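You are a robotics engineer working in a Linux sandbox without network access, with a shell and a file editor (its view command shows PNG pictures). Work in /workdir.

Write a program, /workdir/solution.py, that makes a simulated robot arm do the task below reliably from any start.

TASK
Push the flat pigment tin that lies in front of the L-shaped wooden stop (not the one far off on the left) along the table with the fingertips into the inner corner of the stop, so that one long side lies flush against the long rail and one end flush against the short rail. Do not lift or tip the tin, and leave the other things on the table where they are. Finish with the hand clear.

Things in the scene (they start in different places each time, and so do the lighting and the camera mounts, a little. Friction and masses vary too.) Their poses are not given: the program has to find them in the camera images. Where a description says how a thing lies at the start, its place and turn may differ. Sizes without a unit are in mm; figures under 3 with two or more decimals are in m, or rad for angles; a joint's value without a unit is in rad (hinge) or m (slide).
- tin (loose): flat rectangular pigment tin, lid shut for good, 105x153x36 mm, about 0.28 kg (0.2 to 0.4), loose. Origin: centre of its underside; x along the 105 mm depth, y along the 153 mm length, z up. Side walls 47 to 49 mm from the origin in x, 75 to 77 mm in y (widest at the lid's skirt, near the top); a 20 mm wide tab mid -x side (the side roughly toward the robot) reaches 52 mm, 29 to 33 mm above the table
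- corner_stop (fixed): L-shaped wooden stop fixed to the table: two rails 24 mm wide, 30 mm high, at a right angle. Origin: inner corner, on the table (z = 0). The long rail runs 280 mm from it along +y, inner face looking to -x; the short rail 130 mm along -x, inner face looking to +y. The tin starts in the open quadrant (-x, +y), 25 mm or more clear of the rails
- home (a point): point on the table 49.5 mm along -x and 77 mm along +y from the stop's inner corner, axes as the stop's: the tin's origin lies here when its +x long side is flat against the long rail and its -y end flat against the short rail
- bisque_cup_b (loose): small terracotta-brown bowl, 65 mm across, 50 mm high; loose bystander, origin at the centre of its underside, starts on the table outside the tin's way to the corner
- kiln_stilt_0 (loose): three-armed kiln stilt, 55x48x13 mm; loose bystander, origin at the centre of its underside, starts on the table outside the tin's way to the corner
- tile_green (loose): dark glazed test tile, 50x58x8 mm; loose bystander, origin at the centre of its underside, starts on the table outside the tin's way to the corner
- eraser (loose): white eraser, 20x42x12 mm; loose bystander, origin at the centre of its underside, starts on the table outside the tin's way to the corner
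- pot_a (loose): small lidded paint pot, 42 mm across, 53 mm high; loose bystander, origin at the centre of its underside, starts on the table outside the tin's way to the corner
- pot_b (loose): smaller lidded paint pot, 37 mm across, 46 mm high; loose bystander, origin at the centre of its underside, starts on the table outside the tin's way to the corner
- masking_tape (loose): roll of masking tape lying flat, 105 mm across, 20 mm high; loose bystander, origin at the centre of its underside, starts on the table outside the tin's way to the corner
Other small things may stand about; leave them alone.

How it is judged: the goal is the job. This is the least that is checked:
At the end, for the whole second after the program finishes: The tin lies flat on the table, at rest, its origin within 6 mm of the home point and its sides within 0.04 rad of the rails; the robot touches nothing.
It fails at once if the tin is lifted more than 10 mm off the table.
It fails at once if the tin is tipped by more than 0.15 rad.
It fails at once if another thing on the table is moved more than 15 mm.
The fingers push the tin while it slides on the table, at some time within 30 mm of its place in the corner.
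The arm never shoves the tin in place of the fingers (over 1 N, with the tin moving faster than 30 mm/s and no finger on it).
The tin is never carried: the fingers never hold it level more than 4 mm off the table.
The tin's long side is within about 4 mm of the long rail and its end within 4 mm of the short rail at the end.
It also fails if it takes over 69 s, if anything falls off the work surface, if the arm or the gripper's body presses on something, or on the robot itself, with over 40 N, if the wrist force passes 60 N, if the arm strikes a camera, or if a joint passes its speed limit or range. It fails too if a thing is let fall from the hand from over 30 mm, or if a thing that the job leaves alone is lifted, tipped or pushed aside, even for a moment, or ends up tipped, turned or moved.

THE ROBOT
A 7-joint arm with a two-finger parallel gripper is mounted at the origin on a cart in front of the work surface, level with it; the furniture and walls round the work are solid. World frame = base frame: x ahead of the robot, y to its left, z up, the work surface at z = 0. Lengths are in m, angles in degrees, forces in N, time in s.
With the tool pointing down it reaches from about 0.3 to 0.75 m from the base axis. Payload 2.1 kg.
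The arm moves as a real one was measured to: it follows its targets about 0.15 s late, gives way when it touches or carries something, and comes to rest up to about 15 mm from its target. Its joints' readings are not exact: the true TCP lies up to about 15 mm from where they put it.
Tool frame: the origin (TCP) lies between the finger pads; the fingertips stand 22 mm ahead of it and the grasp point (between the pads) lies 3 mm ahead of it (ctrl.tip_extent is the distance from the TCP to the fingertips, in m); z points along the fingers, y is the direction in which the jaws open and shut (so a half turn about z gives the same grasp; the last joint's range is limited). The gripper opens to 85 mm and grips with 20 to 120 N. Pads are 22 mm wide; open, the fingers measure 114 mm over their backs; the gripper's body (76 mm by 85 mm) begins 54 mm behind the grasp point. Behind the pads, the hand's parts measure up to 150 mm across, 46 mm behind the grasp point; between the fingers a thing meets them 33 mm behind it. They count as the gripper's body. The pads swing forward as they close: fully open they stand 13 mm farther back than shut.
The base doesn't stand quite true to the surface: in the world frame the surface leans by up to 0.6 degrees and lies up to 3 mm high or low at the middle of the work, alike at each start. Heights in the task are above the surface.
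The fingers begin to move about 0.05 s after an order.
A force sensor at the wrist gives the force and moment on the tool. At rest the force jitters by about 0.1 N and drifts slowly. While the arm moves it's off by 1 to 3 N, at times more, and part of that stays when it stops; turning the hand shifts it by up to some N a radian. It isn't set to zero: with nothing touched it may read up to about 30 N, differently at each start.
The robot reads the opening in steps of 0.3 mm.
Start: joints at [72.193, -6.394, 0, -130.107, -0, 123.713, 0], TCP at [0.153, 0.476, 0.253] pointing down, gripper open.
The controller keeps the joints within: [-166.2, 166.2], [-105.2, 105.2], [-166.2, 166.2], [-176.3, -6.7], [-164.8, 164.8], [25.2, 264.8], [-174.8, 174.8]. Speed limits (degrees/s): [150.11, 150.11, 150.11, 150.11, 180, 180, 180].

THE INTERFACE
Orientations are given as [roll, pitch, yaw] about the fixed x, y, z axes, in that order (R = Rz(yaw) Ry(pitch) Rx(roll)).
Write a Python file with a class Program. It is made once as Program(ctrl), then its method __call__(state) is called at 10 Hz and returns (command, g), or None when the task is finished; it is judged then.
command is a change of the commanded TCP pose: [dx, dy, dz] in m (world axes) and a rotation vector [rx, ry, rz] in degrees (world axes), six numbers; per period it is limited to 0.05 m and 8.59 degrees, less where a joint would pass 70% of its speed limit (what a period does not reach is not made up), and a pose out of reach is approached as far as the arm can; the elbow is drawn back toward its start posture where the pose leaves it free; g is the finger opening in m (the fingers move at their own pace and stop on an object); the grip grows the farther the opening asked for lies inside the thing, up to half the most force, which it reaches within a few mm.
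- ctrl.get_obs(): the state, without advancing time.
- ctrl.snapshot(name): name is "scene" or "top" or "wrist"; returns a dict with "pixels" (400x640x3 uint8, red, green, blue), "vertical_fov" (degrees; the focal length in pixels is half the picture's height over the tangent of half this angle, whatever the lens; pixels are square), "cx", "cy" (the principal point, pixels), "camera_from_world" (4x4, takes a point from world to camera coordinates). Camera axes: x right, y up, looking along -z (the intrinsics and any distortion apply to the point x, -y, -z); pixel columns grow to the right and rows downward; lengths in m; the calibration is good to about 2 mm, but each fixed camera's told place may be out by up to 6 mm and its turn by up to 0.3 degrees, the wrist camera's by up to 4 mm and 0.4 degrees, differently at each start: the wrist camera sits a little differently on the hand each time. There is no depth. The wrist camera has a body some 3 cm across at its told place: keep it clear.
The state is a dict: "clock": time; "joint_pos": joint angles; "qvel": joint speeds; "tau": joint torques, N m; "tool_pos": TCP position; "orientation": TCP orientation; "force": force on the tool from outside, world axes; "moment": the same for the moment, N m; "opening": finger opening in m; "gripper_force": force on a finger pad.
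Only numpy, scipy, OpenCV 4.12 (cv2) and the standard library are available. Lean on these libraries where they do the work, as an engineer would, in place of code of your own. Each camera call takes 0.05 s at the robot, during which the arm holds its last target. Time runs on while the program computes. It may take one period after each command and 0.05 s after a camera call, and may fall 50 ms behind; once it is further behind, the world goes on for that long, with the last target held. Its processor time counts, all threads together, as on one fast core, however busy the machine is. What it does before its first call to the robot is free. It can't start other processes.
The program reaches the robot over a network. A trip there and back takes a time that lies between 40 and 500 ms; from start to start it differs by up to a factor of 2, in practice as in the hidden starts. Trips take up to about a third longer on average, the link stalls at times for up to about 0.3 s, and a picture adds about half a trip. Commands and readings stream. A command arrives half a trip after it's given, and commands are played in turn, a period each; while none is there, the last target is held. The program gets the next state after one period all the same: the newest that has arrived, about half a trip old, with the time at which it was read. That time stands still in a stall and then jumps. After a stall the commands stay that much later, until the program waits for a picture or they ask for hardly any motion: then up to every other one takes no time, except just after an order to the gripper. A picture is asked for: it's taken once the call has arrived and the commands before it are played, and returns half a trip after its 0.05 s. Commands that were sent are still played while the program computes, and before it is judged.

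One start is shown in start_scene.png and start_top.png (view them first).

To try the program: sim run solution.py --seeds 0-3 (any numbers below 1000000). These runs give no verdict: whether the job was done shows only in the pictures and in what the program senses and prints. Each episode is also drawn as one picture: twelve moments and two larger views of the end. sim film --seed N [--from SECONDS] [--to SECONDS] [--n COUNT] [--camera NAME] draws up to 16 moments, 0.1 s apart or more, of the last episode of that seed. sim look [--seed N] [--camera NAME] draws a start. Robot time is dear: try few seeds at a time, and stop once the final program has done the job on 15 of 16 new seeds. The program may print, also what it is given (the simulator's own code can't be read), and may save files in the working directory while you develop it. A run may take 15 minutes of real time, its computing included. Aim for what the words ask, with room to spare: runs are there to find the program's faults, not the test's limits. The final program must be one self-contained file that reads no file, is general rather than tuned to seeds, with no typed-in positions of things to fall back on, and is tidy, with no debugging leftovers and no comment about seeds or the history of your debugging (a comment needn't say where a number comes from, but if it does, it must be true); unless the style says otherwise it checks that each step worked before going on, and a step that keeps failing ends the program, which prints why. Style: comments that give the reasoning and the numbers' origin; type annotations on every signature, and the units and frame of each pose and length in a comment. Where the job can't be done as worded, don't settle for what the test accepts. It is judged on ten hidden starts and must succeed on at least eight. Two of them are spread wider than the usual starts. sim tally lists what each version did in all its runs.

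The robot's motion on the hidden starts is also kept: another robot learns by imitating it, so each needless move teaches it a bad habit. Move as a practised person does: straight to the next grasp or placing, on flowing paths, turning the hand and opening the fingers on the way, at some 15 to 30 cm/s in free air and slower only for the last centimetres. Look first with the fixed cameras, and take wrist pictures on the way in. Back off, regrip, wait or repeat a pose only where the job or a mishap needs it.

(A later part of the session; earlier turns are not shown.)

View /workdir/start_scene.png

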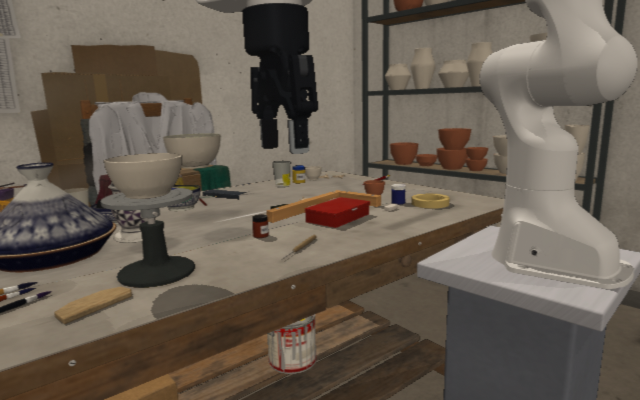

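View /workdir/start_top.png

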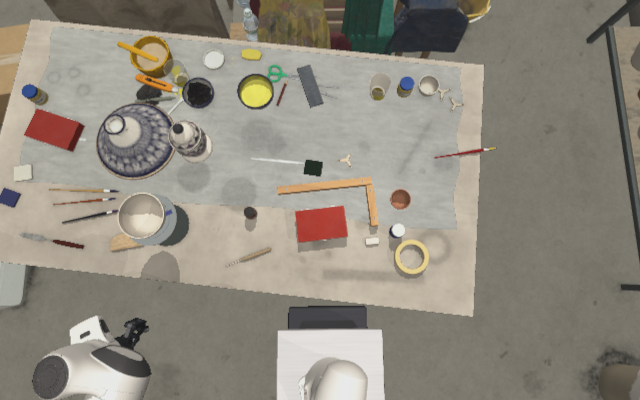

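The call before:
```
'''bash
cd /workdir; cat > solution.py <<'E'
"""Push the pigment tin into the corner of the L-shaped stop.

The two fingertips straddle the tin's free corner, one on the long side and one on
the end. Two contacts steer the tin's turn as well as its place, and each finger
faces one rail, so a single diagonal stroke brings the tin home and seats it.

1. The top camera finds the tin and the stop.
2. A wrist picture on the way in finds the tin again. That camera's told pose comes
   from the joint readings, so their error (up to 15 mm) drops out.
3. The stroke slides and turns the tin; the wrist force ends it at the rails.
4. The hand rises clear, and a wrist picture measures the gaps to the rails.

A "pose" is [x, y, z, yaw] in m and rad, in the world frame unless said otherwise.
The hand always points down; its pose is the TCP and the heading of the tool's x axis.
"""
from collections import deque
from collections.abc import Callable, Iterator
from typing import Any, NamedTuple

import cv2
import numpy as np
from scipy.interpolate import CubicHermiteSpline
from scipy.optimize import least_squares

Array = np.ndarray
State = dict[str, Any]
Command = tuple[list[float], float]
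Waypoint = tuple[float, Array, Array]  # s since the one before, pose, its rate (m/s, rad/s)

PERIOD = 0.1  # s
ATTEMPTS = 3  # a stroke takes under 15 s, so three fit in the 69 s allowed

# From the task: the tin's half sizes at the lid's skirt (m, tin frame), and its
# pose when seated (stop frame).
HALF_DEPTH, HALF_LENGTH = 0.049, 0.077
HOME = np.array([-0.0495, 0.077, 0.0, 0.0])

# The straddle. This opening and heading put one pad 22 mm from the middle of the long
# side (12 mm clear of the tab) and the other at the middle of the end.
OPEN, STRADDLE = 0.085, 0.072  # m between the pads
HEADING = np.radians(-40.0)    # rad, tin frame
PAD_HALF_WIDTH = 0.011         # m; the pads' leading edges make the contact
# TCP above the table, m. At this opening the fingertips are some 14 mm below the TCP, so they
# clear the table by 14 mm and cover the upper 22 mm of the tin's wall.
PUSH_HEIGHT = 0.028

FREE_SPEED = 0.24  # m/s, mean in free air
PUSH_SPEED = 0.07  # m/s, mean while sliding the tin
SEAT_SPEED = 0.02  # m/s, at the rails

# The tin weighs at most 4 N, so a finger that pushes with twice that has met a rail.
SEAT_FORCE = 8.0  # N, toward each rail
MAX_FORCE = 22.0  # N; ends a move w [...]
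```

```text
seed 2: ran (10.46 s)
  peaks (forces smoothed over 0.04 s; joint_speed as a share of its limit): {'wrist_N': 16.43, 'joint_speed': 0.27}
  printed:
    Gap -1.4 mm to the long rail, 0.8 mm to the short rail, skew -0.001 rad.
    The tin is seated and the hand is clear.
    log 549658
seed 3: ran (15.17 s)
  peaks (forces smoothed over 0.04 s; joint_speed as a share of its limit): {'wrist_N': 15.18, 'joint_speed': 0.25}
  printed:
    Gap 5.3 mm to the long rail, 2.3 mm to the short rail, skew -0.004 rad.
    Gap -0.6 mm to the long rail, 1.7 mm to the short rail, skew -0.005 rad.
    The tin is seated and the hand is clear.
    log 548051
seed 2 drawn, picture: /workdir/pics/film_12_2.png
seed 3 drawn, picture: /workdir/pics/film_12_3.png
2 run
549658 [   6.3  -18.3    4.1    0.5]
descend  2.79 [ -93.9  162.2  155.3  -15.6] [-108.4  170.3  180.6  -10.6] [   0.0    0.7    0.2   -0.3] [   0.3   -0.2   -1.4] [   1.1   -1.2] 85.1
descend  3.02 [ -91.0  157.7  141.8  -15.6] [ -96.6  160.0  163.7  -13.7] [  -0.3    2.1    1.5   -0.5] [   0.5   -0.9   -0.7] [   0.1   -1.2] 84.4
descend  3.12 [ -88.1  153.1  126.2  -15.5] [ -96.1  159.9  160.7  -14.0] [  -0.2    2.8    2.1   -0.7] [  -0.1    0.3    0.6] [  -0.1   -1.2] 72.5
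descend  3.21 [ -85.3  148.5  109.3  -15.5] [ -96.4  158.7  156.3  -14.2] [   0.2    3.2    2.0   -0.9] [  -0.6   -0.2    0.8] [  -0.5   -1.1] 71.9
descend  3.31 [ -82.6  144.1   91.7  -15.4] [ -95.0  154.8  146.3  -14.6] [   0.7    3.5    1.5   -1.0] [   0.1   -0.6    1.3] [  -1.0   -1.1] 71.9
descend  3.41 [ -80.2  140.0   74.3  -15.3] [ -91.3  150.0  130.7  -15.0] [   1.2    3.7    0.9   -1.0] [  -0.4    0.4    1.0] [  -1.3   -1.1] 71.9
descend  3.51 [ -78.0  136.3   57.6  -15.2] [ -87.7  145.4  111.5  -15.5] [   1.5    4.0    0.7   -1.0] [   0.4    0.7    0.5] [  -1.4   -1.2] 71.9
descend  3.62 [ -76.1  133.1   42.5  -15.2] [ -84.5  141.1   90.2  -16.0] [   1.8    4.3    0.8   -1.0] [  -0.8   -1.0   -0.3] [  -1.5   -1.3] 71.9
descend  3.71 [ -74.6  130.6   29.8  -15.2] [ -82.0  137.9   73.2  -16.3] [   2.1    4.5    1.0   -0.8] [  -0.0   -0.3   -0.2] [  -1.5   -1.4] 71.9
descend  3.82 [ -73.5  129.0   20.0  -15.1] [ -79.4  134.6   55.2  -16.5] [   2.3    4.7    1.3   -0.7] [  -0.4    0.5   -0.0] [  -1.5   -1.4] 71.9
descend  3.92 [ -72.3  127.3   12.8  -15.1] [ -77.4  131.9   40.6  -16.6] [   2.5    4.8    1.5   -0.5] [  -0.1    0.4   -0.3] [  -1.5   -1.4] 71.9
descend  4.01 [ -70.6  124.8    7.2  -15.1] [ -76.2  129.9   29.2  -16.5] [   2.7    4.9    1.6   -0.4] [   0.7    0.3   -1.3] [  -1.4   -1.3] 71.9
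descend  4.12 [ -68.4  121.7    3.2  -15.1] [ -75.3  128.4   18.9  -16.4] [   2.9    4.9    1.7   -0.2] [  -0.2   -0.6   -0.2] [  -1.3   -1.2] 71.9
descend  4.22 [ -65.9  118.1    0.8  -15.1] [ -74.5  127.2   12.5  -16.3] [   3.2    4.8    1.7   -0.1] [  -0.0    0.0   -0.4] [  -1.3   -1.1] 71.9
descend  4.32 [ -63.2  114.2   -0.0  -15.1] [ -73.3  125.2    8.0  -16.2] [   3.5    4.7    1.6    0.1] [   0.1   -0.0   -0.1] [  -1.2   -0.9] 71.9
slide    4.41 [ -60.6  110.5   -0.0  -15.1] [ -71.7  122.4    5.2  -16.2] [   3.5    4.7    1.4    0.2] [  -0.5   -0.3   -0.2] [  -1.1   -0.8] 71.9
slide    4.51 [ -58.5  107.4   -0.0  -15.1] [ -69.2  118.6    3.2  -16.1] [   3.5    4.7    1.1    0.3] [  -1.0   -0.1    0.3] [  -1.1   -0.6] 71.9
slide    4.61 [ -56.3  104.3   -0.0  -15.1] [ -66.2  114.9    2.4  -16.1] [   3.5    4.7    0.8    0.4] [   0.3   -0.9    0.1] [  -1.0   -0.5] 71.9
slide    4.71 [ -54.0  100.6   -0.0  -14.9] [ -63.4  111.8    2.4  -16.0] [   3.5    4.7    0.5    0.5] [  -0.2   -0.5    0.3] [  -0.9   -0.3] 71.9
slide    4.81 [ -51.7   96.2   -0.0  -14.3] [ -61.7  109.9    2.4  -16.0] [   3.5    4.7    0.2    0.6] [  -0.4    0.9   -0.2] [  -0.8   -0.1] 71.9
slide    4.92 [ -49.2   91.1   -0.0  -13.4] [ -59.9  107.6    2.4  -15.9] [   3.5    4.7   -0.0    0.7] [  -0.7    0.4    0.0] [  -0.8    0.0] 71.9
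slide    5.01 [ -46.8   85.4   -0.0  -12.1] [ -57.9  104.6    2.4  -15.6] [   3.5    4.7   -0.3    0.8] [  -0.7    0.5   -0.2] [  -0.8    0.0] 71.9
slide    5.12 [ -44.2   79.3   -0.0  -10.7] [ -55.2   99.7    2.3  -14.9] [   3.5    4.7   -0.6    0.8] [  -0.7    0.3    0.5] [  -0.8    0.0] 71.9
slide    5.21 [ -41.5   72.8   -0.0   -9.2] [ -52.7   94.8    2.2  -14.1] [   3.5    4.7   -0.9    0.9] [  -0.7    0.3    0.4] [  -0.8    0.0] 71.9
slide    5.31 [ -38.7   66.0   -0.0   -7.6] [ -50.0   89.0    2.1  -12.9] [   3.5    4.7   -1.1    1.0] [  -1.0    1.2    0.2] [  -0.8    0.1] 71.9
slide    5.41 [ -35.7   59.1   -0.0   -6.0] [ -47.3   82.8    1.8  -11.6] [   3.5    4.7   -1.3    1.1] [  -1.6    1.5    1.3] [  -0.8    0.1] 71.9
slide    5.51 [ -32.7   52.1   -0.0   -4.4] [ -44.5   76.4    1.6  -10.0] [   3.5    4.7   -1.5    1.2] [  -2.0    0.6    1.4] [  -0.8    0.1] 71.9
slide    5.62 [ -29.4   45.1   -0.0   -3.0] [ -41.5   69.0    1.4   -8.3] [   3.5    4.7   -1.7    1.3] [  -0.9    0.8    2.0] [  -0.9    0.2] 71.9
slide    5.71 [ -26.0   38.2   -0.0   -1.8] [ -38.8   62.6    1.3   -6.7] [   3.5    4.7   -1.8    1.4] [   0.1    0.7    2.0] [  -0.9    0.2] 71.9
slide    5.81 [ -22.3   31.6   -0.0   -0.8] [ -35.8   55.6    1.3   -5.1] [   3.5    4.7   -2.0    1.5] [  -0.5    0.9    0.7] [  -0.9    0.3] 71.9
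slide    5.91 [ -18.5   25.3   -0.0   -0.2] [ -32.8   48.5    1.3   -3.6] [   3.5    4.7   -2.1    1.6] [  -0.3   -0.3    1.6] [  -0.8    0.3] 71.9
slide    6.01 [ -14.5   19.5   -0.0    0.0] [ -29.6   41.5    1.3   -2.2] [   3.5    4.7   -2.3    1.6] [  -1.0    0.5    0.9] [  -0.8    0.3] 71.9
slide    6.12 [ -10.5   14.1   -0.0    0.0] [ -25.8   34.4    1.2   -1.0] [   3.5    4.7   -2.4    1.6] [  -1.0    0.4    1.3] [  -0.7    0.3] 71.9
slide    6.21 [  -6.9    9.3   -0.0    0.0] [ -22.2   28.9    1.1   -0.3] [   3.5    4.7   -2.6    1.6] [  -1.1    0.7    1.2] [  -0.6    0.3] 71.9
slide    6.31 [  -3.9    5.3   -0.0    0.0] [ -17.9   23.2    1.0    0.1] [   3.5    4.7   -2.7    1.6] [  -0.9    0.9    1.1] [  -0.5    0.2] 71.9
slide    6.41 [  -1.6    2.2   -0.0    0.0] [ -13.6   18.2    0.9    0.3] [   3.5    4.7   -2.8    1.6] [  -1.0    0.3    1.4] [  -0.3    0.1] 71.9
slide    6.52 [   0.0    0.0    0.0    0.0] [  -9.4   13.7    0.8    0.4] [   3.5    4.7   -2.9    1.5] [  -7.0    2.2    5.2] [  -0.2    0.0] 71.9
seat     6.62 [  -0.1   -2.0    0.0    0.0] [  -9.3   13.3    0.7    0.3] [   3.5    4.7   -3.0    1.5] [  -8.2    2.6    6.9] [  -0.1    0.2] 71.9
seat     6.71 [  -0.0   -3.6    0.0    0.0] [  -9.2   13.2    0.8    0.3] [   3.5    4.7   -3.1    1.5] [  -7.9    3.9    5.7] [  -0.0    0.3] 71.9
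seat     6.81 [  -0.1   -4.9    0.0    0.0] [  -9.2   13.1    0.8    0.3] [   3.5    4.7   -3.2    1.5] [  -8.0    4.9    6.0] [   0.0    0.4] 71.9
seat     6.92 [  -0.6   -6.0    0.0    0.0] [  -9.2   12.2    0.7    0.3] [   3.5    4.7   -3.3    1.5] [  -9.2    5.3    7.9] [  -0.0    0.5] 71.9
seat     7.01 [  -1.2   -6.9    0.0    0.0] [  -9.2   11.4    0.7    0.3] [   3.5    4.7   -3.3    1.5] [  -9.5    5.6    8.3] [  -0.0    0.6] 71.9
seat     7.11 [  -2.0   -7.8    0.0    0.0] [  -9.2   10.9    0.6    0.2] [   3.5    4.7   -3.4    1.5] [ -10.0    5.8    9.3] [  -0.0    0.7] 71.9
seat     7.22 [  -2.9   -8.6    0.0    0.0] [  -9.2   10.5    0.6    0.3] [   3.5    4.7   -3.5    1.5] [ -10.3    6.0    8.9] [  -0.0    0.7] 71.9
seat     7.31 [  -3.9   -9.3    0.0    0.0] [  -9.2   10.1    0.5    0.3] [   3.5    4.7   -3.6    1.5] [ -10.5    6.1    9.7] [  -0.0    0.8] 71.9
seat     7.42 [  -4.9  -10.0    0.0    0.0] [  -9.2   10.0    0.5    0.3] [   3.5    4.7   -3.6    1.5] [ -10.5    6.4    9.9] [  -0.0    0.8] 71.9
withdraw 7.51 [  -5.8   -7.6   -0.3    0.0] [  -9.2    9.8    0.5    0.3] [   3.5    4.7   -3.6    1.5] [ -10.6    6.5   10.1] [   0.0    0.9] 71.9
withdraw 7.61 [  -8.0   -1.7   -0.7    0.0] [  -9.3    9.7    0.5    0.3] [   3.5    4.7   -3.6    1.5] [ -10.3    6.7    9.7] [   0.0    0.9] 71.9
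withdraw 7.71 [ -11.0    5.6   -0.6    0.0] [  -8.3    4.0   -1.2    0.4] [   3.5    4.7   -3.6    1.5] [  -1.1    0.3   -0.7] [  -0.3    0.7] 84.1
withdraw 7.82 [ -14.2   12.3    0.6    0.0] [  -8.2    2.1   -2.3    0.7] [   3.5    4.7   -3.6    1.5] [  -0.5   -0.3    0.0] [  -0.3    0.8] 85.1
withdraw 7.92 [ -16.9   16.2    3.5    0.0] [  -9.1    4.0   -3.0    1.0] [   3.5    4.7   -3.6    1.5] [   0.4   -1.6   -0.0] [  -0.4    0.9] 85.1
withdraw 8.01 [ -18.9   17.9   11.4    0.0] [ -10.9    9.4   -3.3    1.4] [   3.5    4.7   -3.6    1.5] [   0.2   -1.1    0.4] [  -0.3    1.0] 85.1
withdraw 8.11 [ -20.2   19.0   26.0    0.0] [ -13.5   17.5   -3.3    2.1] [   3.5    4.7   -3.6    1.5] [   1.0   -0.2    0.9] [  -0.3    1.0] 85.1
withdraw 8.21 [ -21.1   19.8   45.4    0.0] [ -15.3   23.8   -2.9    2.4] [   3.5    4.7   -3.6    1.5] [  -0.5   -0.2   -1.1] [  -0.2    1.0] 85.1
withdraw 8.32 [ -21.6   20.2   68.0    0.0] [ -13.9   27.0    2.4    2.5] [   3.5    4.7   -3.6    1.5] [  -0.2   -0.2   -1.6] [   0.1    0.7] 85.1
withdraw 8.41 [ -21.7   20.3   92.0    0.0] [  -9.2   28.7   14.5    2.5] [   3.5    4.7   -3.6    1.5] [   0.9   -0.6   -1.5] [   0.9    0.2] 85.1
withdraw 8.52 [ -21.6   20.2  115.6    0.0] [  -5.8   30.0   36.6    2.5] [   3.5    4.7   -3.6    1.5] [   0.4   -1.3   -0.8] [   1.5   -0.2] 85.1
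withdraw 8.62 [ -21.3   20.0  136.9    0.0] [  -5.5   30.5   62.1    2.5] [   3.5    4.7   -3.6    1.5] [   0.1   -1.0   -2.2] [   1.6   -0.2] 85.1
withdraw 8.71 [ -21.1   19.7  154.4    0.0] [  -6.7   30.4   86.7    2.6] [   3.5    4.7   -3.6    1.5] [   1.1   -0.5   -1.4] [   1.7   -0.2] 85.1
withdraw 8.81 [ -20.8   19.5  166.2    0.0] [  -9.0   29.8  112.1    2.6] [   3.5    4.7   -3.6    1.5] [   0.2   -1.1    0.4] [   1.7   -0.2] 85.1
withdraw 8.92 [ -20.7   19.5  170.5    0.0] [ -11.7   29.0  135.6    2.6] [   3.5    4.7   -3.6    1.5] [  -0.5   -0.5   -0.1] [   1.7   -0.2] 85.1
         9.02 [ -20.7   19.5  170.5    0.0] [ -13.3   28.5  152.7    2.6] [   3.5    4.7   -3.6    1.5] [  -0.8   -0.9    0.6] [   1.6   -0.2] 85.1
548051 [   9.1   -5.5    5.2    0.8]
descend  2.51 [-119.0  131.3  154.1  -12.3] [-140.5  145.5  183.0   -6.7] [   0.9    0.4   -0.3   -0.4] [  -0.4   -0.4   -0.5] [  -0.5    0.1] 85.1
descend  2.76 [-116.0  127.8  140.7  -12.3] [-127.4  130.3  163.8  -10.3] [   1.0    1.6    0.9   -0.6] [   0.2   -0.2   -0.8] [  -1.0   -0.3] 85.1
descend  2.86 [-113.2  124.5  125.3  -12.2] [-125.9  130.4  161.1  -10.6] [   1.4    2.2    1.3   -0.8] [   0.1    0.4    0.2] [  -1.1   -0.4] 73.9
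descend  2.96 [-110.4  121.4  108.5  -12.1] [-123.8  129.5  157.0  -11.0] [   2.0    2.4    1.0   -0.9] [  -0.1    0.3    0.1] [  -1.0   -0.3] 71.9
descend  3.06 [-107.9  118.6   91.1  -12.0] [-120.4  126.6  147.8  -11.7] [   2.5    2.6    0.1   -1.0] [  -0.6   -0.3    0.4] [  -1.0   -0.4] 71.9
descend  3.16 [-105.5  116.2   73.8  -11.8] [-116.8  123.2  132.9  -12.5] [   2.9    2.7   -0.8   -1.0] [  -0.6    0.7   -0.3] [  -1.2   -0.4] 71.9
descend  3.26 [-103.4  113.9   57.4  -11.7] [-113.7  120.2  114.4  -13.1] [   3.3    2.9   -1.5   -0.8] [   0.6    0.3   -0.1] [  -1.3   -0.5] 71.9
descend  3.36 [-101.6  112.0   42.4  -11.6] [-110.7  117.8   94.9  -13.2] [   3.7    3.0   -1.9   -0.7] [  -0.1   -0.7   -0.8] [  -1.4   -0.5] 71.9
descend  3.46 [-100.1  110.4   29.7  -11.6] [-108.1  115.5   75.9  -13.2] [   4.0    3.1   -2.2   -0.5] [  -0.4    0.5   -0.5] [  -1.5   -0.5] 71.9
descend  3.56 [ -99.0  109.1   20.0  -11.6] [-106.3  113.3   58.0  -13.0] [   4.3    3.1   -2.2   -0.4] [  -0.3    0.4    0.0] [  -1.5   -0.5] 71.9
descend  3.65 [ -97.7  107.5   12.8  -11.6] [-105.2  111.4   43.3  -12.8] [   4.8    3.2   -2.3   -0.2] [   0.6   -0.5   -0.1] [  -1.4   -0.5] 71.9
descend  3.75 [ -95.9  105.1    7.2  -11.6] [-104.2  109.7   29.7  -12.6] [   5.2    3.3   -2.3   -0.1] [  -0.1    0.0   -0.4] [  -1.4   -0.5] 71.9
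descend  3.86 [ -93.5  102.2    3.2  -11.6] [-102.2  108.4   18.7  -12.4] [   5.6    3.4   -2.2    0.0] [   0.0    0.5   -0.9] [  -1.3   -0.5] 71.9
descend  3.96 [ -90.8   98.8    0.8  -11.6] [ -99.9  107.3   11.6  -12.2] [   5.9    3.4   -2.1    0.1] [   0.3   -0.0    0.0] [  -1.3   -0.5] 71.9
descend  4.05 [ -87.8   95.0   -0.0  -11.6] [ -97.4  105.5    6.8  -12.1] [   6.1    3.4   -2.0    0.1] [   0.0   -0.2    0.1] [  -1.2   -0.5] 71.9
slide    4.16 [ -85.0   91.5   -0.0  -11.6] [ -94.1  102.4    2.8  -12.0] [   6.1    3.4   -2.0    0.2] [   0.8    0.1   -0.4] [  -1.2   -0.5] 71.9
slide    4.25 [ -82.7   88.5   -0.0  -11.6] [ -91.1   99.1    0.7  -11.9] [   6.1    3.4   -1.9    0.2] [   0.4   -0.2   -0.3] [  -1.2   -0.5] 71.9
slide    4.35 [ -80.3   85.6   -0.0  -11.6] [ -87.5   95.4   -0.4  -11.9] [   6.1    3.4   -1.9    0.3] [   0.1   -0.5   -0.5] [  -1.1   -0.5] 71.9
slide    4.45 [ -77.6   82.2   -0.0  -11.4] [ -84.0   91.9   -0.4  -11.9] [   6.1    3.4   -1.8    0.3] [  -0.2    0.4    0.4] [  -1.0   -0.5] 71.9
slide    4.56 [ -74.6   78.2   -0.0  -10.9] [ -81.3   89.4   -0.3  -11.9] [   6.1    3.4   -1.8    0.4] [  -0.3    0.7   -0.2] [  -0.8   -0.5] 71.9
slide    4.66 [ -71.1   73.9   -0.0  -10.2] [ -79.2   87.3   -0.2  -11.9] [   6.1    3.4   -1.8    0.4] [  -0.3    0.9   -0.1] [  -0.7   -0.4] 71.9
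slide    4.75 [ -67.3   69.1   -0.0   -9.3] [ -76.8   84.7   -0.1  -11.7] [   6.1    3.4   -1.8    0.4] [  -0.2    0.8   -0.3] [  -0.6   -0.4] 71.9
slide    4.85 [ -63.2   64.1   -0.0   -8.2] [ -73.6   81.0   -0.0  -11.4] [   6.1    3.4   -1.8    0.5] [  -0.6    1.3   -0.9] [  -0.5   -0.5] 71.9
slide    4.96 [ -58.9   58.8   -0.0   -7.0] [ -69.4   76.3    0.1  -10.8] [   6.1    3.4   -1.8    0.6] [  -0.6    0.9   -0.1] [  -0.3   -0.5] 71.9
slide    5.06 [ -54.3   53.3   -0.0   -5.8] [ -65.2   71.7    0.3  -10.0] [   6.1    3.4   -1.8    0.7] [  -0.1    0.5    0.5] [  -0.1   -0.5] 71.9
slide    5.16 [ -49.5   47.7   -0.0   -4.5] [ -60.6   67.0    0.4   -9.1] [   6.1    3.4   -1.9    0.8] [  -0.2    0.4    0.5] [   0.2   -0.6] 71.9
slide    5.26 [ -44.6   42.1   -0.0   -3.4] [ -55.8   62.1    0.5   -8.0] [   6.1    3.4   -1.9    0.9] [   0.1    0.0    0.8] [   0.4   -0.7] 71.9
slide    5.35 [ -39.5   36.6   -0.0   -2.3] [ -51.2   57.4    0.6   -6.9] [   6.1    3.4   -2.0    1.0] [   0.0    0.8    1.0] [   0.6   -0.7] 71.9
slide    5.46 [ -34.3   31.1   -0.0   -1.4] [ -45.5   51.6    0.4   -5.6] [   6.1    3.4   -2.0    1.2] [  -0.5    0.9    0.8] [   0.8   -0.9] 71.9
slide    5.56 [ -29.1   25.8   -0.0   -0.6] [ -40.4   46.1    0.2   -4.3] [   6.1    3.4   -2.1    1.3] [   0.3    0.4    0.1] [   0.9   -0.9] 71.9
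slide    5.65 [ -23.8   20.7   -0.0   -0.2] [ -35.7   41.0    0.1   -3.2] [   6.1    3.4   -2.1    1.4] [  -0.1    0.9    1.2] [   0.9   -1.0] 71.9
slide    5.76 [ -18.5   16.0   -0.0    0.0] [ -30.1   35.0    0.2   -2.0] [   6.1    3.4   -2.1    1.4] [  -0.3    0.7    1.0] [   0.9   -1.0] 71.9
slide    5.85 [ -13.4   11.6   -0.0    0.0] [ -25.3   30.1    0.2   -1.2] [   6.1    3.4   -2.1    1.5] [  -0.7    0.6    0.6] [   0.9   -1.0] 71.9
slide    5.95 [  -8.9    7.7   -0.0    0.0] [ -20.0   25.0    0.2   -0.5] [   6.1    3.4   -2.2    1.5] [  -0.2    0.7    0.7] [   0.8   -1.0] 71.9
slide    6.06 [  -5.0    4.4   -0.0    0.0] [ -14.4   19.9    0.3   -0.0] [   6.1    3.4   -2.2    1.5] [  -1.0    0.1    1.1] [   0.8   -1.1] 71.9
slide    6.16 [  -2.0    1.8   -0.0    0.0] [  -9.3   15.6    0.2    0.2] [   6.1    3.4   -2.2    1.5] [  -0.6   -0.0    0.8] [   0.8   -1.1] 71.9
slide    6.26 [   0.0    0.0    0.0    0.0] [  -5.4   12.0   -0.0    0.3] [   6.1    3.4   -2.2    1.5] [  -6.0    4.4    7.2] [   0.7   -0.9] 71.9
seat     6.36 [   1.2   -1.8    0.0    0.0] [  -5.4   11.6    0.3    0.4] [   6.1    3.4   -2.2    1.5] [  -4.9    3.4    1.7] [   0.4   -0.4] 71.9
seat     6.46 [   1.7   -3.3    0.0    0.0] [  -5.3   11.3    0.2    0.4] [   6.1    3.4   -2.3    1.5] [  -6.8    4.3    3.6] [   0.3   -0.0] 71.9
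seat     6.56 [   1.7   -4.5    0.0    0.0] [  -5.2   10.7    0.2    0.3] [   6.1    3.4   -2.3    1.5] [  -8.0    5.0    4.3] [   0.1    0.2] 71.9
seat     6.65 [   1.7   -5.6    0.0    0.0] [  -5.2    9.7    0.2    0.3] [   6.1    3.4   -2.3    1.5] [  -8.1    5.4    3.9] [   0.1    0.4] 71.9
seat     6.76 [   1.6   -6.6    0.0    0.0] [  -5.2    8.3    0.2    0.2] [   6.1    3.4   -2.3    1.5] [  -8.2    5.4    4.3] [   0.0    0.5] 71.9
seat     6.86 [   1.3   -7.7    0.0    0.0] [  -5.3    7.1    0.2    0.2] [   6.1    3.4   -2.4    1.5] [  -8.8    5.4    4.3] [   0.0    0.6] 71.9
seat     6.95 [   0.9   -8.7    0.0    0.0] [  -5.3    6.3    0.2    0.2] [   6.1    3.4   -2.4    1.5] [  -8.9    5.4    4.6] [   0.1    0.6] 71.9
seat     7.05 [   0.7   -9.7    0.0    0.0] [  -5.3    5.7    0.2    0.2] [   6.1    3.4   -2.4    1.5] [  -8.7    5.4    5.2] [   0.1    0.7] 71.9
seat     7.15 [   0.4  -10.7    0.0    0.0] [  -5.3    5.1    0.1    0.2] [   6.1    3.4   -2.4    1.5] [  -8.6    5.6    5.3] [   0.1    0.7] 71.9
seat     7.26 [   0.1  -11.6    0.0    0.0] [  -5.4    4.3    0.1    0.2] [   6.1    3.4   -2.4    1.5] [  -8.9    5.8    6.1] [   0.1    0.7] 71.9
seat     7.35 [  -0.5  -12.3    0.0    0.0] [  -5.4    3.6    0.1    0.2] [   6.1    3.4   -2.4    1.5] [  -9.3    6.0    6.5] [   0.1    0.7] 71.9
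seat     7.46 [  -1.1  -13.0    0.0    0.0] [  -5.4    2.9    0.1    0.2] [   6.1    3.4   -2.4    1.5] [  -9.5    6.3    7.0] [   0.1    0.8] 71.9
seat     7.55 [  -1.6  -13.5    0.0    0.0] [  -5.4    2.7    0.1    0.2] [   6.1    3.4   -2.5    1.5] [  -9.3    6.9    7.3] [   0.2    0.8] 71.9
seat     7.66 [  -2.1  -13.8    0.0    0.0] [  -5.4    2.7    0.0    0.2] [   6.1    3.4   -2.5    1.5] [  -9.3    7.3    7.8] [   0.2    0.8] 71.9
withdraw 7.76 [  -2.9  -11.7   -0.3    0.0] [  -5.5    2.6    0.0    0.2] [   6.1    3.4   -2.5    1.5] [  -9.4    7.7    8.2] [   0.2    0.8] 71.9
withdraw 7.85 [  -4.9   -6.7   -0.9    0.0] [  -5.5    2.6    0.0    0.3] [   6.1    3.4   -2.5    1.5] [  -9.3    7.9    8.4] [   0.2    0.9] 71.9
withdraw 7.96 [  -7.6   -0.4   -0.9    0.0] [  -4.0   -1.3   -0.3    0.4] [   6.1    3.4   -2.5    1.5] [  -1.5    2.8   -0.8] [   0.1    0.6] 83.1
withdraw 8.06 [ -10.5    5.4    0.2    0.0] [  -4.1   -1.8   -1.7    0.6] [   6.1    3.4   -2.5    1.5] [  -2.0    1.9    2.9] [   0.0    0.7] 85.1
withdraw 8.15 [ -13.1    9.1    3.0    0.0] [  -4.1   -1.3   -1.7    0.8] [   6.1    3.4   -2.5    1.5] [  -2.1   -0.3    1.6] [  -0.0    0.7] 85.1
withdraw 8.26 [ -15.1   10.7   10.9    0.0] [  -4.2    1.8   -1.9    1.2] [   6.1    3.4   -2.5    1.5] [  -0.3   -0.1   -0.0] [   0.0    0.7] 85.1
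withdraw 8.36 [ -16.5   11.9   25.5    0.0] [  -4.3    7.7   -1.9    1.7] [   6.1    3.4   -2.5    1.5] [   0.9   -0.2   -0.0] [   0.1    0.8] 85.1
withdraw 8.46 [ -17.3   12.6   45.0    0.0] [  -4.4   12.9   -1.8    2.2] [   6.1    3.4   -2.5    1.5] [   0.3    0.3   -0.5] [   0.1    0.9] 85.1
withdraw 8.55 [ -17.8   13.0   67.6    0.0] [  -3.1   15.3    1.0    2.3] [   6.1    3.4   -2.5    1.5] [   0.6    0.1   -1.7] [   0.3    0.6] 85.1
withdraw 8.66 [ -17.9   13.1   91.5    0.0] [  -2.3   15.7   10.5    2.3] [   6.1    3.4   -2.5    1.5] [  -2.2    0.2   -2.9] [   0.6    0.3] 85.1
withdraw 8.75 [ -17.8   13.0  115.1    0.0] [  -0.6   15.9   26.7    2.3] [   6.1    3.4   -2.5    1.5] [  -0.8    0.1   -3.2] [   0.8   -0.0] 85.1
withdraw 8.86 [ -17.6   12.8  136.5    0.0] [   2.2   16.6   54.9    2.4] [   6.1    3.4   -2.5    1.5] [   0.5   -0.0   -1.1] [   1.3   -0.5] 85.1
withdraw 8.96 [ -17.3   12.6  153.9    0.0] [   1.8   17.0   83.7    2.4] [   6.1    3.4   -2.5    1.5] [   2.2   -0.3   -0.2] [   1.4   -0.6] 85.1
withdraw 9.06 [ -17.0   12.4  165.7    0.0] [  -0.8   17.3  110.3    2.4] [   6.1    3.4   -2.5    1.5] [   1.2    1.0   -0.0] [   1.5   -0.6] 85.1
withdraw 9.16 [ -16.9   12.3  170.0    0.0] [  -3.4   17.4  132.8    2.5] [   6.1    3.4   -2.5    1.5] [   0.8   -0.1    0.8] [   1.6   -0.7] 85.1
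descend  9.26 [ -17.5   12.5  166.6    0.0] [  -5.0   17.5  150.6    2.5] [   4.6    2.8   -2.1    1.2] [  -0.1    0.2    0.5] [   1.6   -0.7] 85.1
descend  9.50 [ -19.1   13.0  157.0    0.0] [  -6.7   17.5  167.4    2.5] [   3.4    2.1   -2.3    0.9] [   0.8   -0.4    0.4] [   1.5   -0.5] 85.1
descend  9.60 [ -21.5   13.8  142.7    0.0] [  -7.4   17.5  166.9    2.5] [   2.3    1.5   -1.9    0.6] [   0.4   -0.1    0.0] [   1.4   -0.4] 73.9
descend  9.70 [ -24.2   14.6  125.0    0.0] [  -8.7   17.4  165.0    2.3] [   1.2    0.8   -1.7    0.3] [   0.7   -0.2    0.9] [   1.2   -0.2] 71.9
descend  9.80 [ -27.1   15.5  105.2    0.0] [ -14.2   17.2  157.5    2.1] [   0.6    0.3   -1.8    0.1] [   0.1    0.5    1.3] [   0.6    0.5] 71.9
descend  9.90 [ -30.0   16.3   84.6    0.0] [ -21.1   16.9  144.2    1.8] [   0.6   -0.1   -1.9   -0.2] [   0.4   -0.4    1.1] [  -0.0    1.2] 71.9
descend  10.00 [ -32.4   16.9   64.4    0.0] [ -26.0   16.5  126.3    1.5] [   0.8   -0.3   -2.1   -0.3] [   0.1   -0.1   -0.7] [  -0.3    1.5] 71.9
descend  10.10 [ -34.1   17.1   46.2    0.0] [ -30.3   16.0  105.4    1.2] [   1.2   -0.4   -2.1   -0.5] [   0.3    0.6   -0.2] [  -0.4    1.5] 71.9
descend  10.20 [ -34.9   17.0   31.0    0.0] [ -33.8   15.6   83.7    0.9] [   1.7   -0.3   -2.0   -0.6] [  -0.4    0.4   -0.1] [  -0.5    1.5] 71.9
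descend  10.30 [ -34.5   16.3   20.4    0.0] [ -36.4   15.5   63.1    0.7] [   2.2   -0.1   -1.9   -0.7] [  -0.7   -0.7    0.0] [  -0.5    1.4] 71.9
descend  10.40 [ -32.9   15.0   13.2    0.0] [ -37.8   15.7   44.6    0.6] [   2.6    0.1   -1.7   -0.7] [  -0.3    0.8   -1.3] [  -0.5    1.3] 71.9
descend  10.50 [ -30.6   13.1    7.6    0.0] [ -37.9   15.7   29.3    0.5] [   2.9    0.3   -1.5   -0.8] [  -1.1    0.1   -0.1] [  -0.5    1.3] 71.9
descend  10.60 [ -27.7   10.7    3.6    0.0] [ -37.7   15.5   17.8    0.4] [   3.3    0.4   -1.2   -0.8] [  -0.0   -0.3   -0.9] [  -0.5    1.1] 71.9
descend  10.70 [ -24.4    7.9    1.2    0.0] [ -37.1   15.3   10.5    0.4] [   3.8    0.4   -0.8   -0.9] [   0.0   -0.1   -0.8] [  -0.4    1.0] 71.9
descend  10.80 [ -20.7    4.8    0.4    0.0] [ -34.9   14.9    6.7    0.3] [   4.4    0.2   -0.7   -0.9] [  -0.4    0.5   -0.1] [  -0.3    0.9] 71.9
slide    10.90 [ -17.2    2.0    0.4    0.0] [ -31.6   13.2    4.6    0.2] [   4.4    0.2   -0.9   -0.9] [  -0.4    0.0   -0.3] [  -0.3    0.8] 71.9
slide    11.00 [ -14.2   -0.2    0.4    0.1] [ -27.3   10.2    3.0   -0.2] [   4.4    0.2   -1.1   -0.9] [   0.6   -0.1   -0.3] [  -0.2    0.7] 71.9
slide    11.10 [ -11.8   -1.8    0.4    0.1] [ -22.4    6.8    2.0   -0.5] [   4.4    0.2   -1.3   -0.8] [   0.3    0.1   -0.2] [  -0.0    0.5] 71.9
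slide    11.20 [  -9.7   -3.0    0.4    0.2] [ -18.0    4.2    1.4   -0.8] [   4.4    0.2   -1.4   -0.8] [  -2.7    6.6    3.6] [   0.1    0.3] 71.9
slide    11.30 [  -8.0   -4.2    0.4    0.2] [ -15.2    5.0    1.5   -0.7] [   4.4    0.2   -1.5   -0.7] [  -1.9    4.2    0.2] [   0.2    0.2] 71.9
slide    11.40 [  -6.4   -5.4    0.4    0.2] [ -13.0    5.3    1.3   -0.7] [   4.4    0.2   -1.7   -0.6] [  -2.4    5.7    1.4] [   0.3    0.1] 71.9
seat     11.50 [  -4.7   -6.5    0.4    0.2] [ -11.6    5.4    1.0   -0.7] [   4.4    0.2   -1.7   -0.6] [  -3.9    5.3    2.1] [   0.4    0.1] 71.9
seat     11.60 [  -3.5   -7.3    0.4    0.2] [ -10.7    5.3    0.8   -0.6] [   4.4    0.2   -1.8   -0.6] [  -4.9    5.8    2.6] [   0.4    0.1] 71.9
seat     11.70 [  -2.4   -7.8    0.4    0.2] [  -9.9    5.1    0.5   -0.5] [   4.4    0.2   -1.8   -0.6] [  -5.4    6.6    2.6] [   0.4    0.1] 71.9
seat     11.79 [  -1.7   -8.1    0.4    0.2] [  -9.2    4.9    0.3   -0.4] [   4.4    0.2   -1.8   -0.6] [  -6.2    7.2    2.7] [   0.4    0.1] 71.9
seat     11.90 [  -0.8   -8.3    0.4    0.2] [  -8.5    4.7    0.2   -0.3] [   4.4    0.2   -1.8   -0.6] [  -5.8    7.7    2.6] [   0.3    0.1] 71.9
seat     11.99 [  -0.3   -8.2    0.4    0.2] [  -8.0    4.6    0.1   -0.2] [   4.4    0.2   -1.8   -0.6] [  -6.9    8.2    2.7] [   0.3    0.2] 71.9
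seat     12.10 [  -0.1   -8.2    0.4    0.2] [  -8.0    4.5    0.1   -0.2] [   4.4    0.2   -1.7   -0.6] [  -7.5    8.0    2.9] [   0.2    0.3] 71.9
withdraw 12.20 [  -1.4   -6.5    0.0    0.2] [  -7.9    4.5    0.1   -0.2] [   4.4    0.2   -1.7   -0.6] [  -7.0    7.9    1.9] [   0.2    0.4] 71.9
withdraw 12.30 [  -4.5   -2.4   -0.6    0.2] [  -7.8    4.5    0.1   -0.2] [   4.4    0.2   -1.7   -0.6] [  -8.2    8.1    3.4] [   0.1    0.4] 71.9
withdraw 12.40 [  -8.5    2.8   -0.7    0.2] [  -4.6    1.2    0.6   -0.5] [   4.4    0.2   -1.7   -0.6] [   0.2    0.6    0.5] [   0.2    0.3] 83.1
withdraw 12.50 [ -12.5    7.7    0.3    0.2] [  -2.6   -0.1   -0.1   -0.7] [   4.4    0.2   -1.7   -0.6] [  -0.6    1.6    1.2] [   0.4    0.3] 85.1
withdraw 12.60 [ -15.6   10.9    3.1    0.2] [  -2.9    0.2   -0.7   -0.6] [   4.4    0.2   -1.7   -0.6] [  -0.0    0.1    0.3] [   0.3    0.3] 85.1
withdraw 12.70 [ -17.6   12.6   11.1    0.2] [  -3.5    1.9   -1.5   -0.4] [   4.4    0.2   -1.7   -0.6] [   0.4   -0.1   -0.2] [   0.3    0.4] 85.1
withdraw 12.80 [ -19.0   13.7   25.6    0.2] [  -5.4    6.5   -2.6   -0.0] [   4.4    0.2   -1.7   -0.6] [   0.2   -0.3    0.0] [   0.2    0.6] 85.1
withdraw 12.90 [ -19.8   14.4   45.1    0.2] [  -6.8   11.2   -3.2    0.4] [   4.4    0.2   -1.7   -0.6] [   0.5    0.6   -1.1] [   0.2    0.7] 85.1
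withdraw 13.00 [ -20.3   14.8   67.7    0.2] [  -5.8   13.8    1.0    0.6] [   4.4    0.2   -1.7   -0.6] [  -0.1    0.4   -1.5] [   0.4    0.4] 85.1
withdraw 13.09 [ -20.4   14.9   91.6    0.2] [  -2.7   14.6   11.7    0.6] [   4.4    0.2   -1.7   -0.6] [  -0.6    0.4   -1.6] [   0.9   -0.1] 85.1
withdraw 13.20 [ -20.3   14.8  115.2    0.2] [  -0.8   14.8   32.6    0.6] [   4.4    0.2   -1.7   -0.6] [  -0.4    0.4   -1.4] [   1.2   -0.4] 85.1
withdraw 13.30 [ -20.1   14.6  136.6    0.2] [  -0.3   15.2   57.8    0.6] [   4.4    0.2   -1.7   -0.6] [  -1.0   -1.4   -0.6] [   1.3   -0.5] 85.1
withdraw 13.39 [ -19.8   14.4  154.1    0.2] [  -1.5   15.5   82.7    0.7] [   4.4    0.2   -1.7   -0.6] [  -0.0   -0.4    0.5] [   1.4   -0.5] 85.1
withdraw 13.49 [ -19.5   14.2  165.8    0.2] [  -4.0   15.7  108.6    0.7] [   4.4    0.2   -1.7   -0.6] [   1.8    0.7   -0.0] [   1.5   -0.5] 85.1
withdraw 13.60 [ -19.4   14.1  170.1    0.2] [  -7.2   15.8  132.9    0.7] [   4.4    0.2   -1.7   -0.6] [  -0.2   -0.6   -1.4] [   1.5   -0.6] 85.1
         13.70 [ -19.4   14.1  170.1    0.2] [  -9.1   15.9  151.1    0.7] [   4.4    0.2   -1.7   -0.6] [  -0.6   -0.0    0.5] [   1.6   -0.6] 85.1
```

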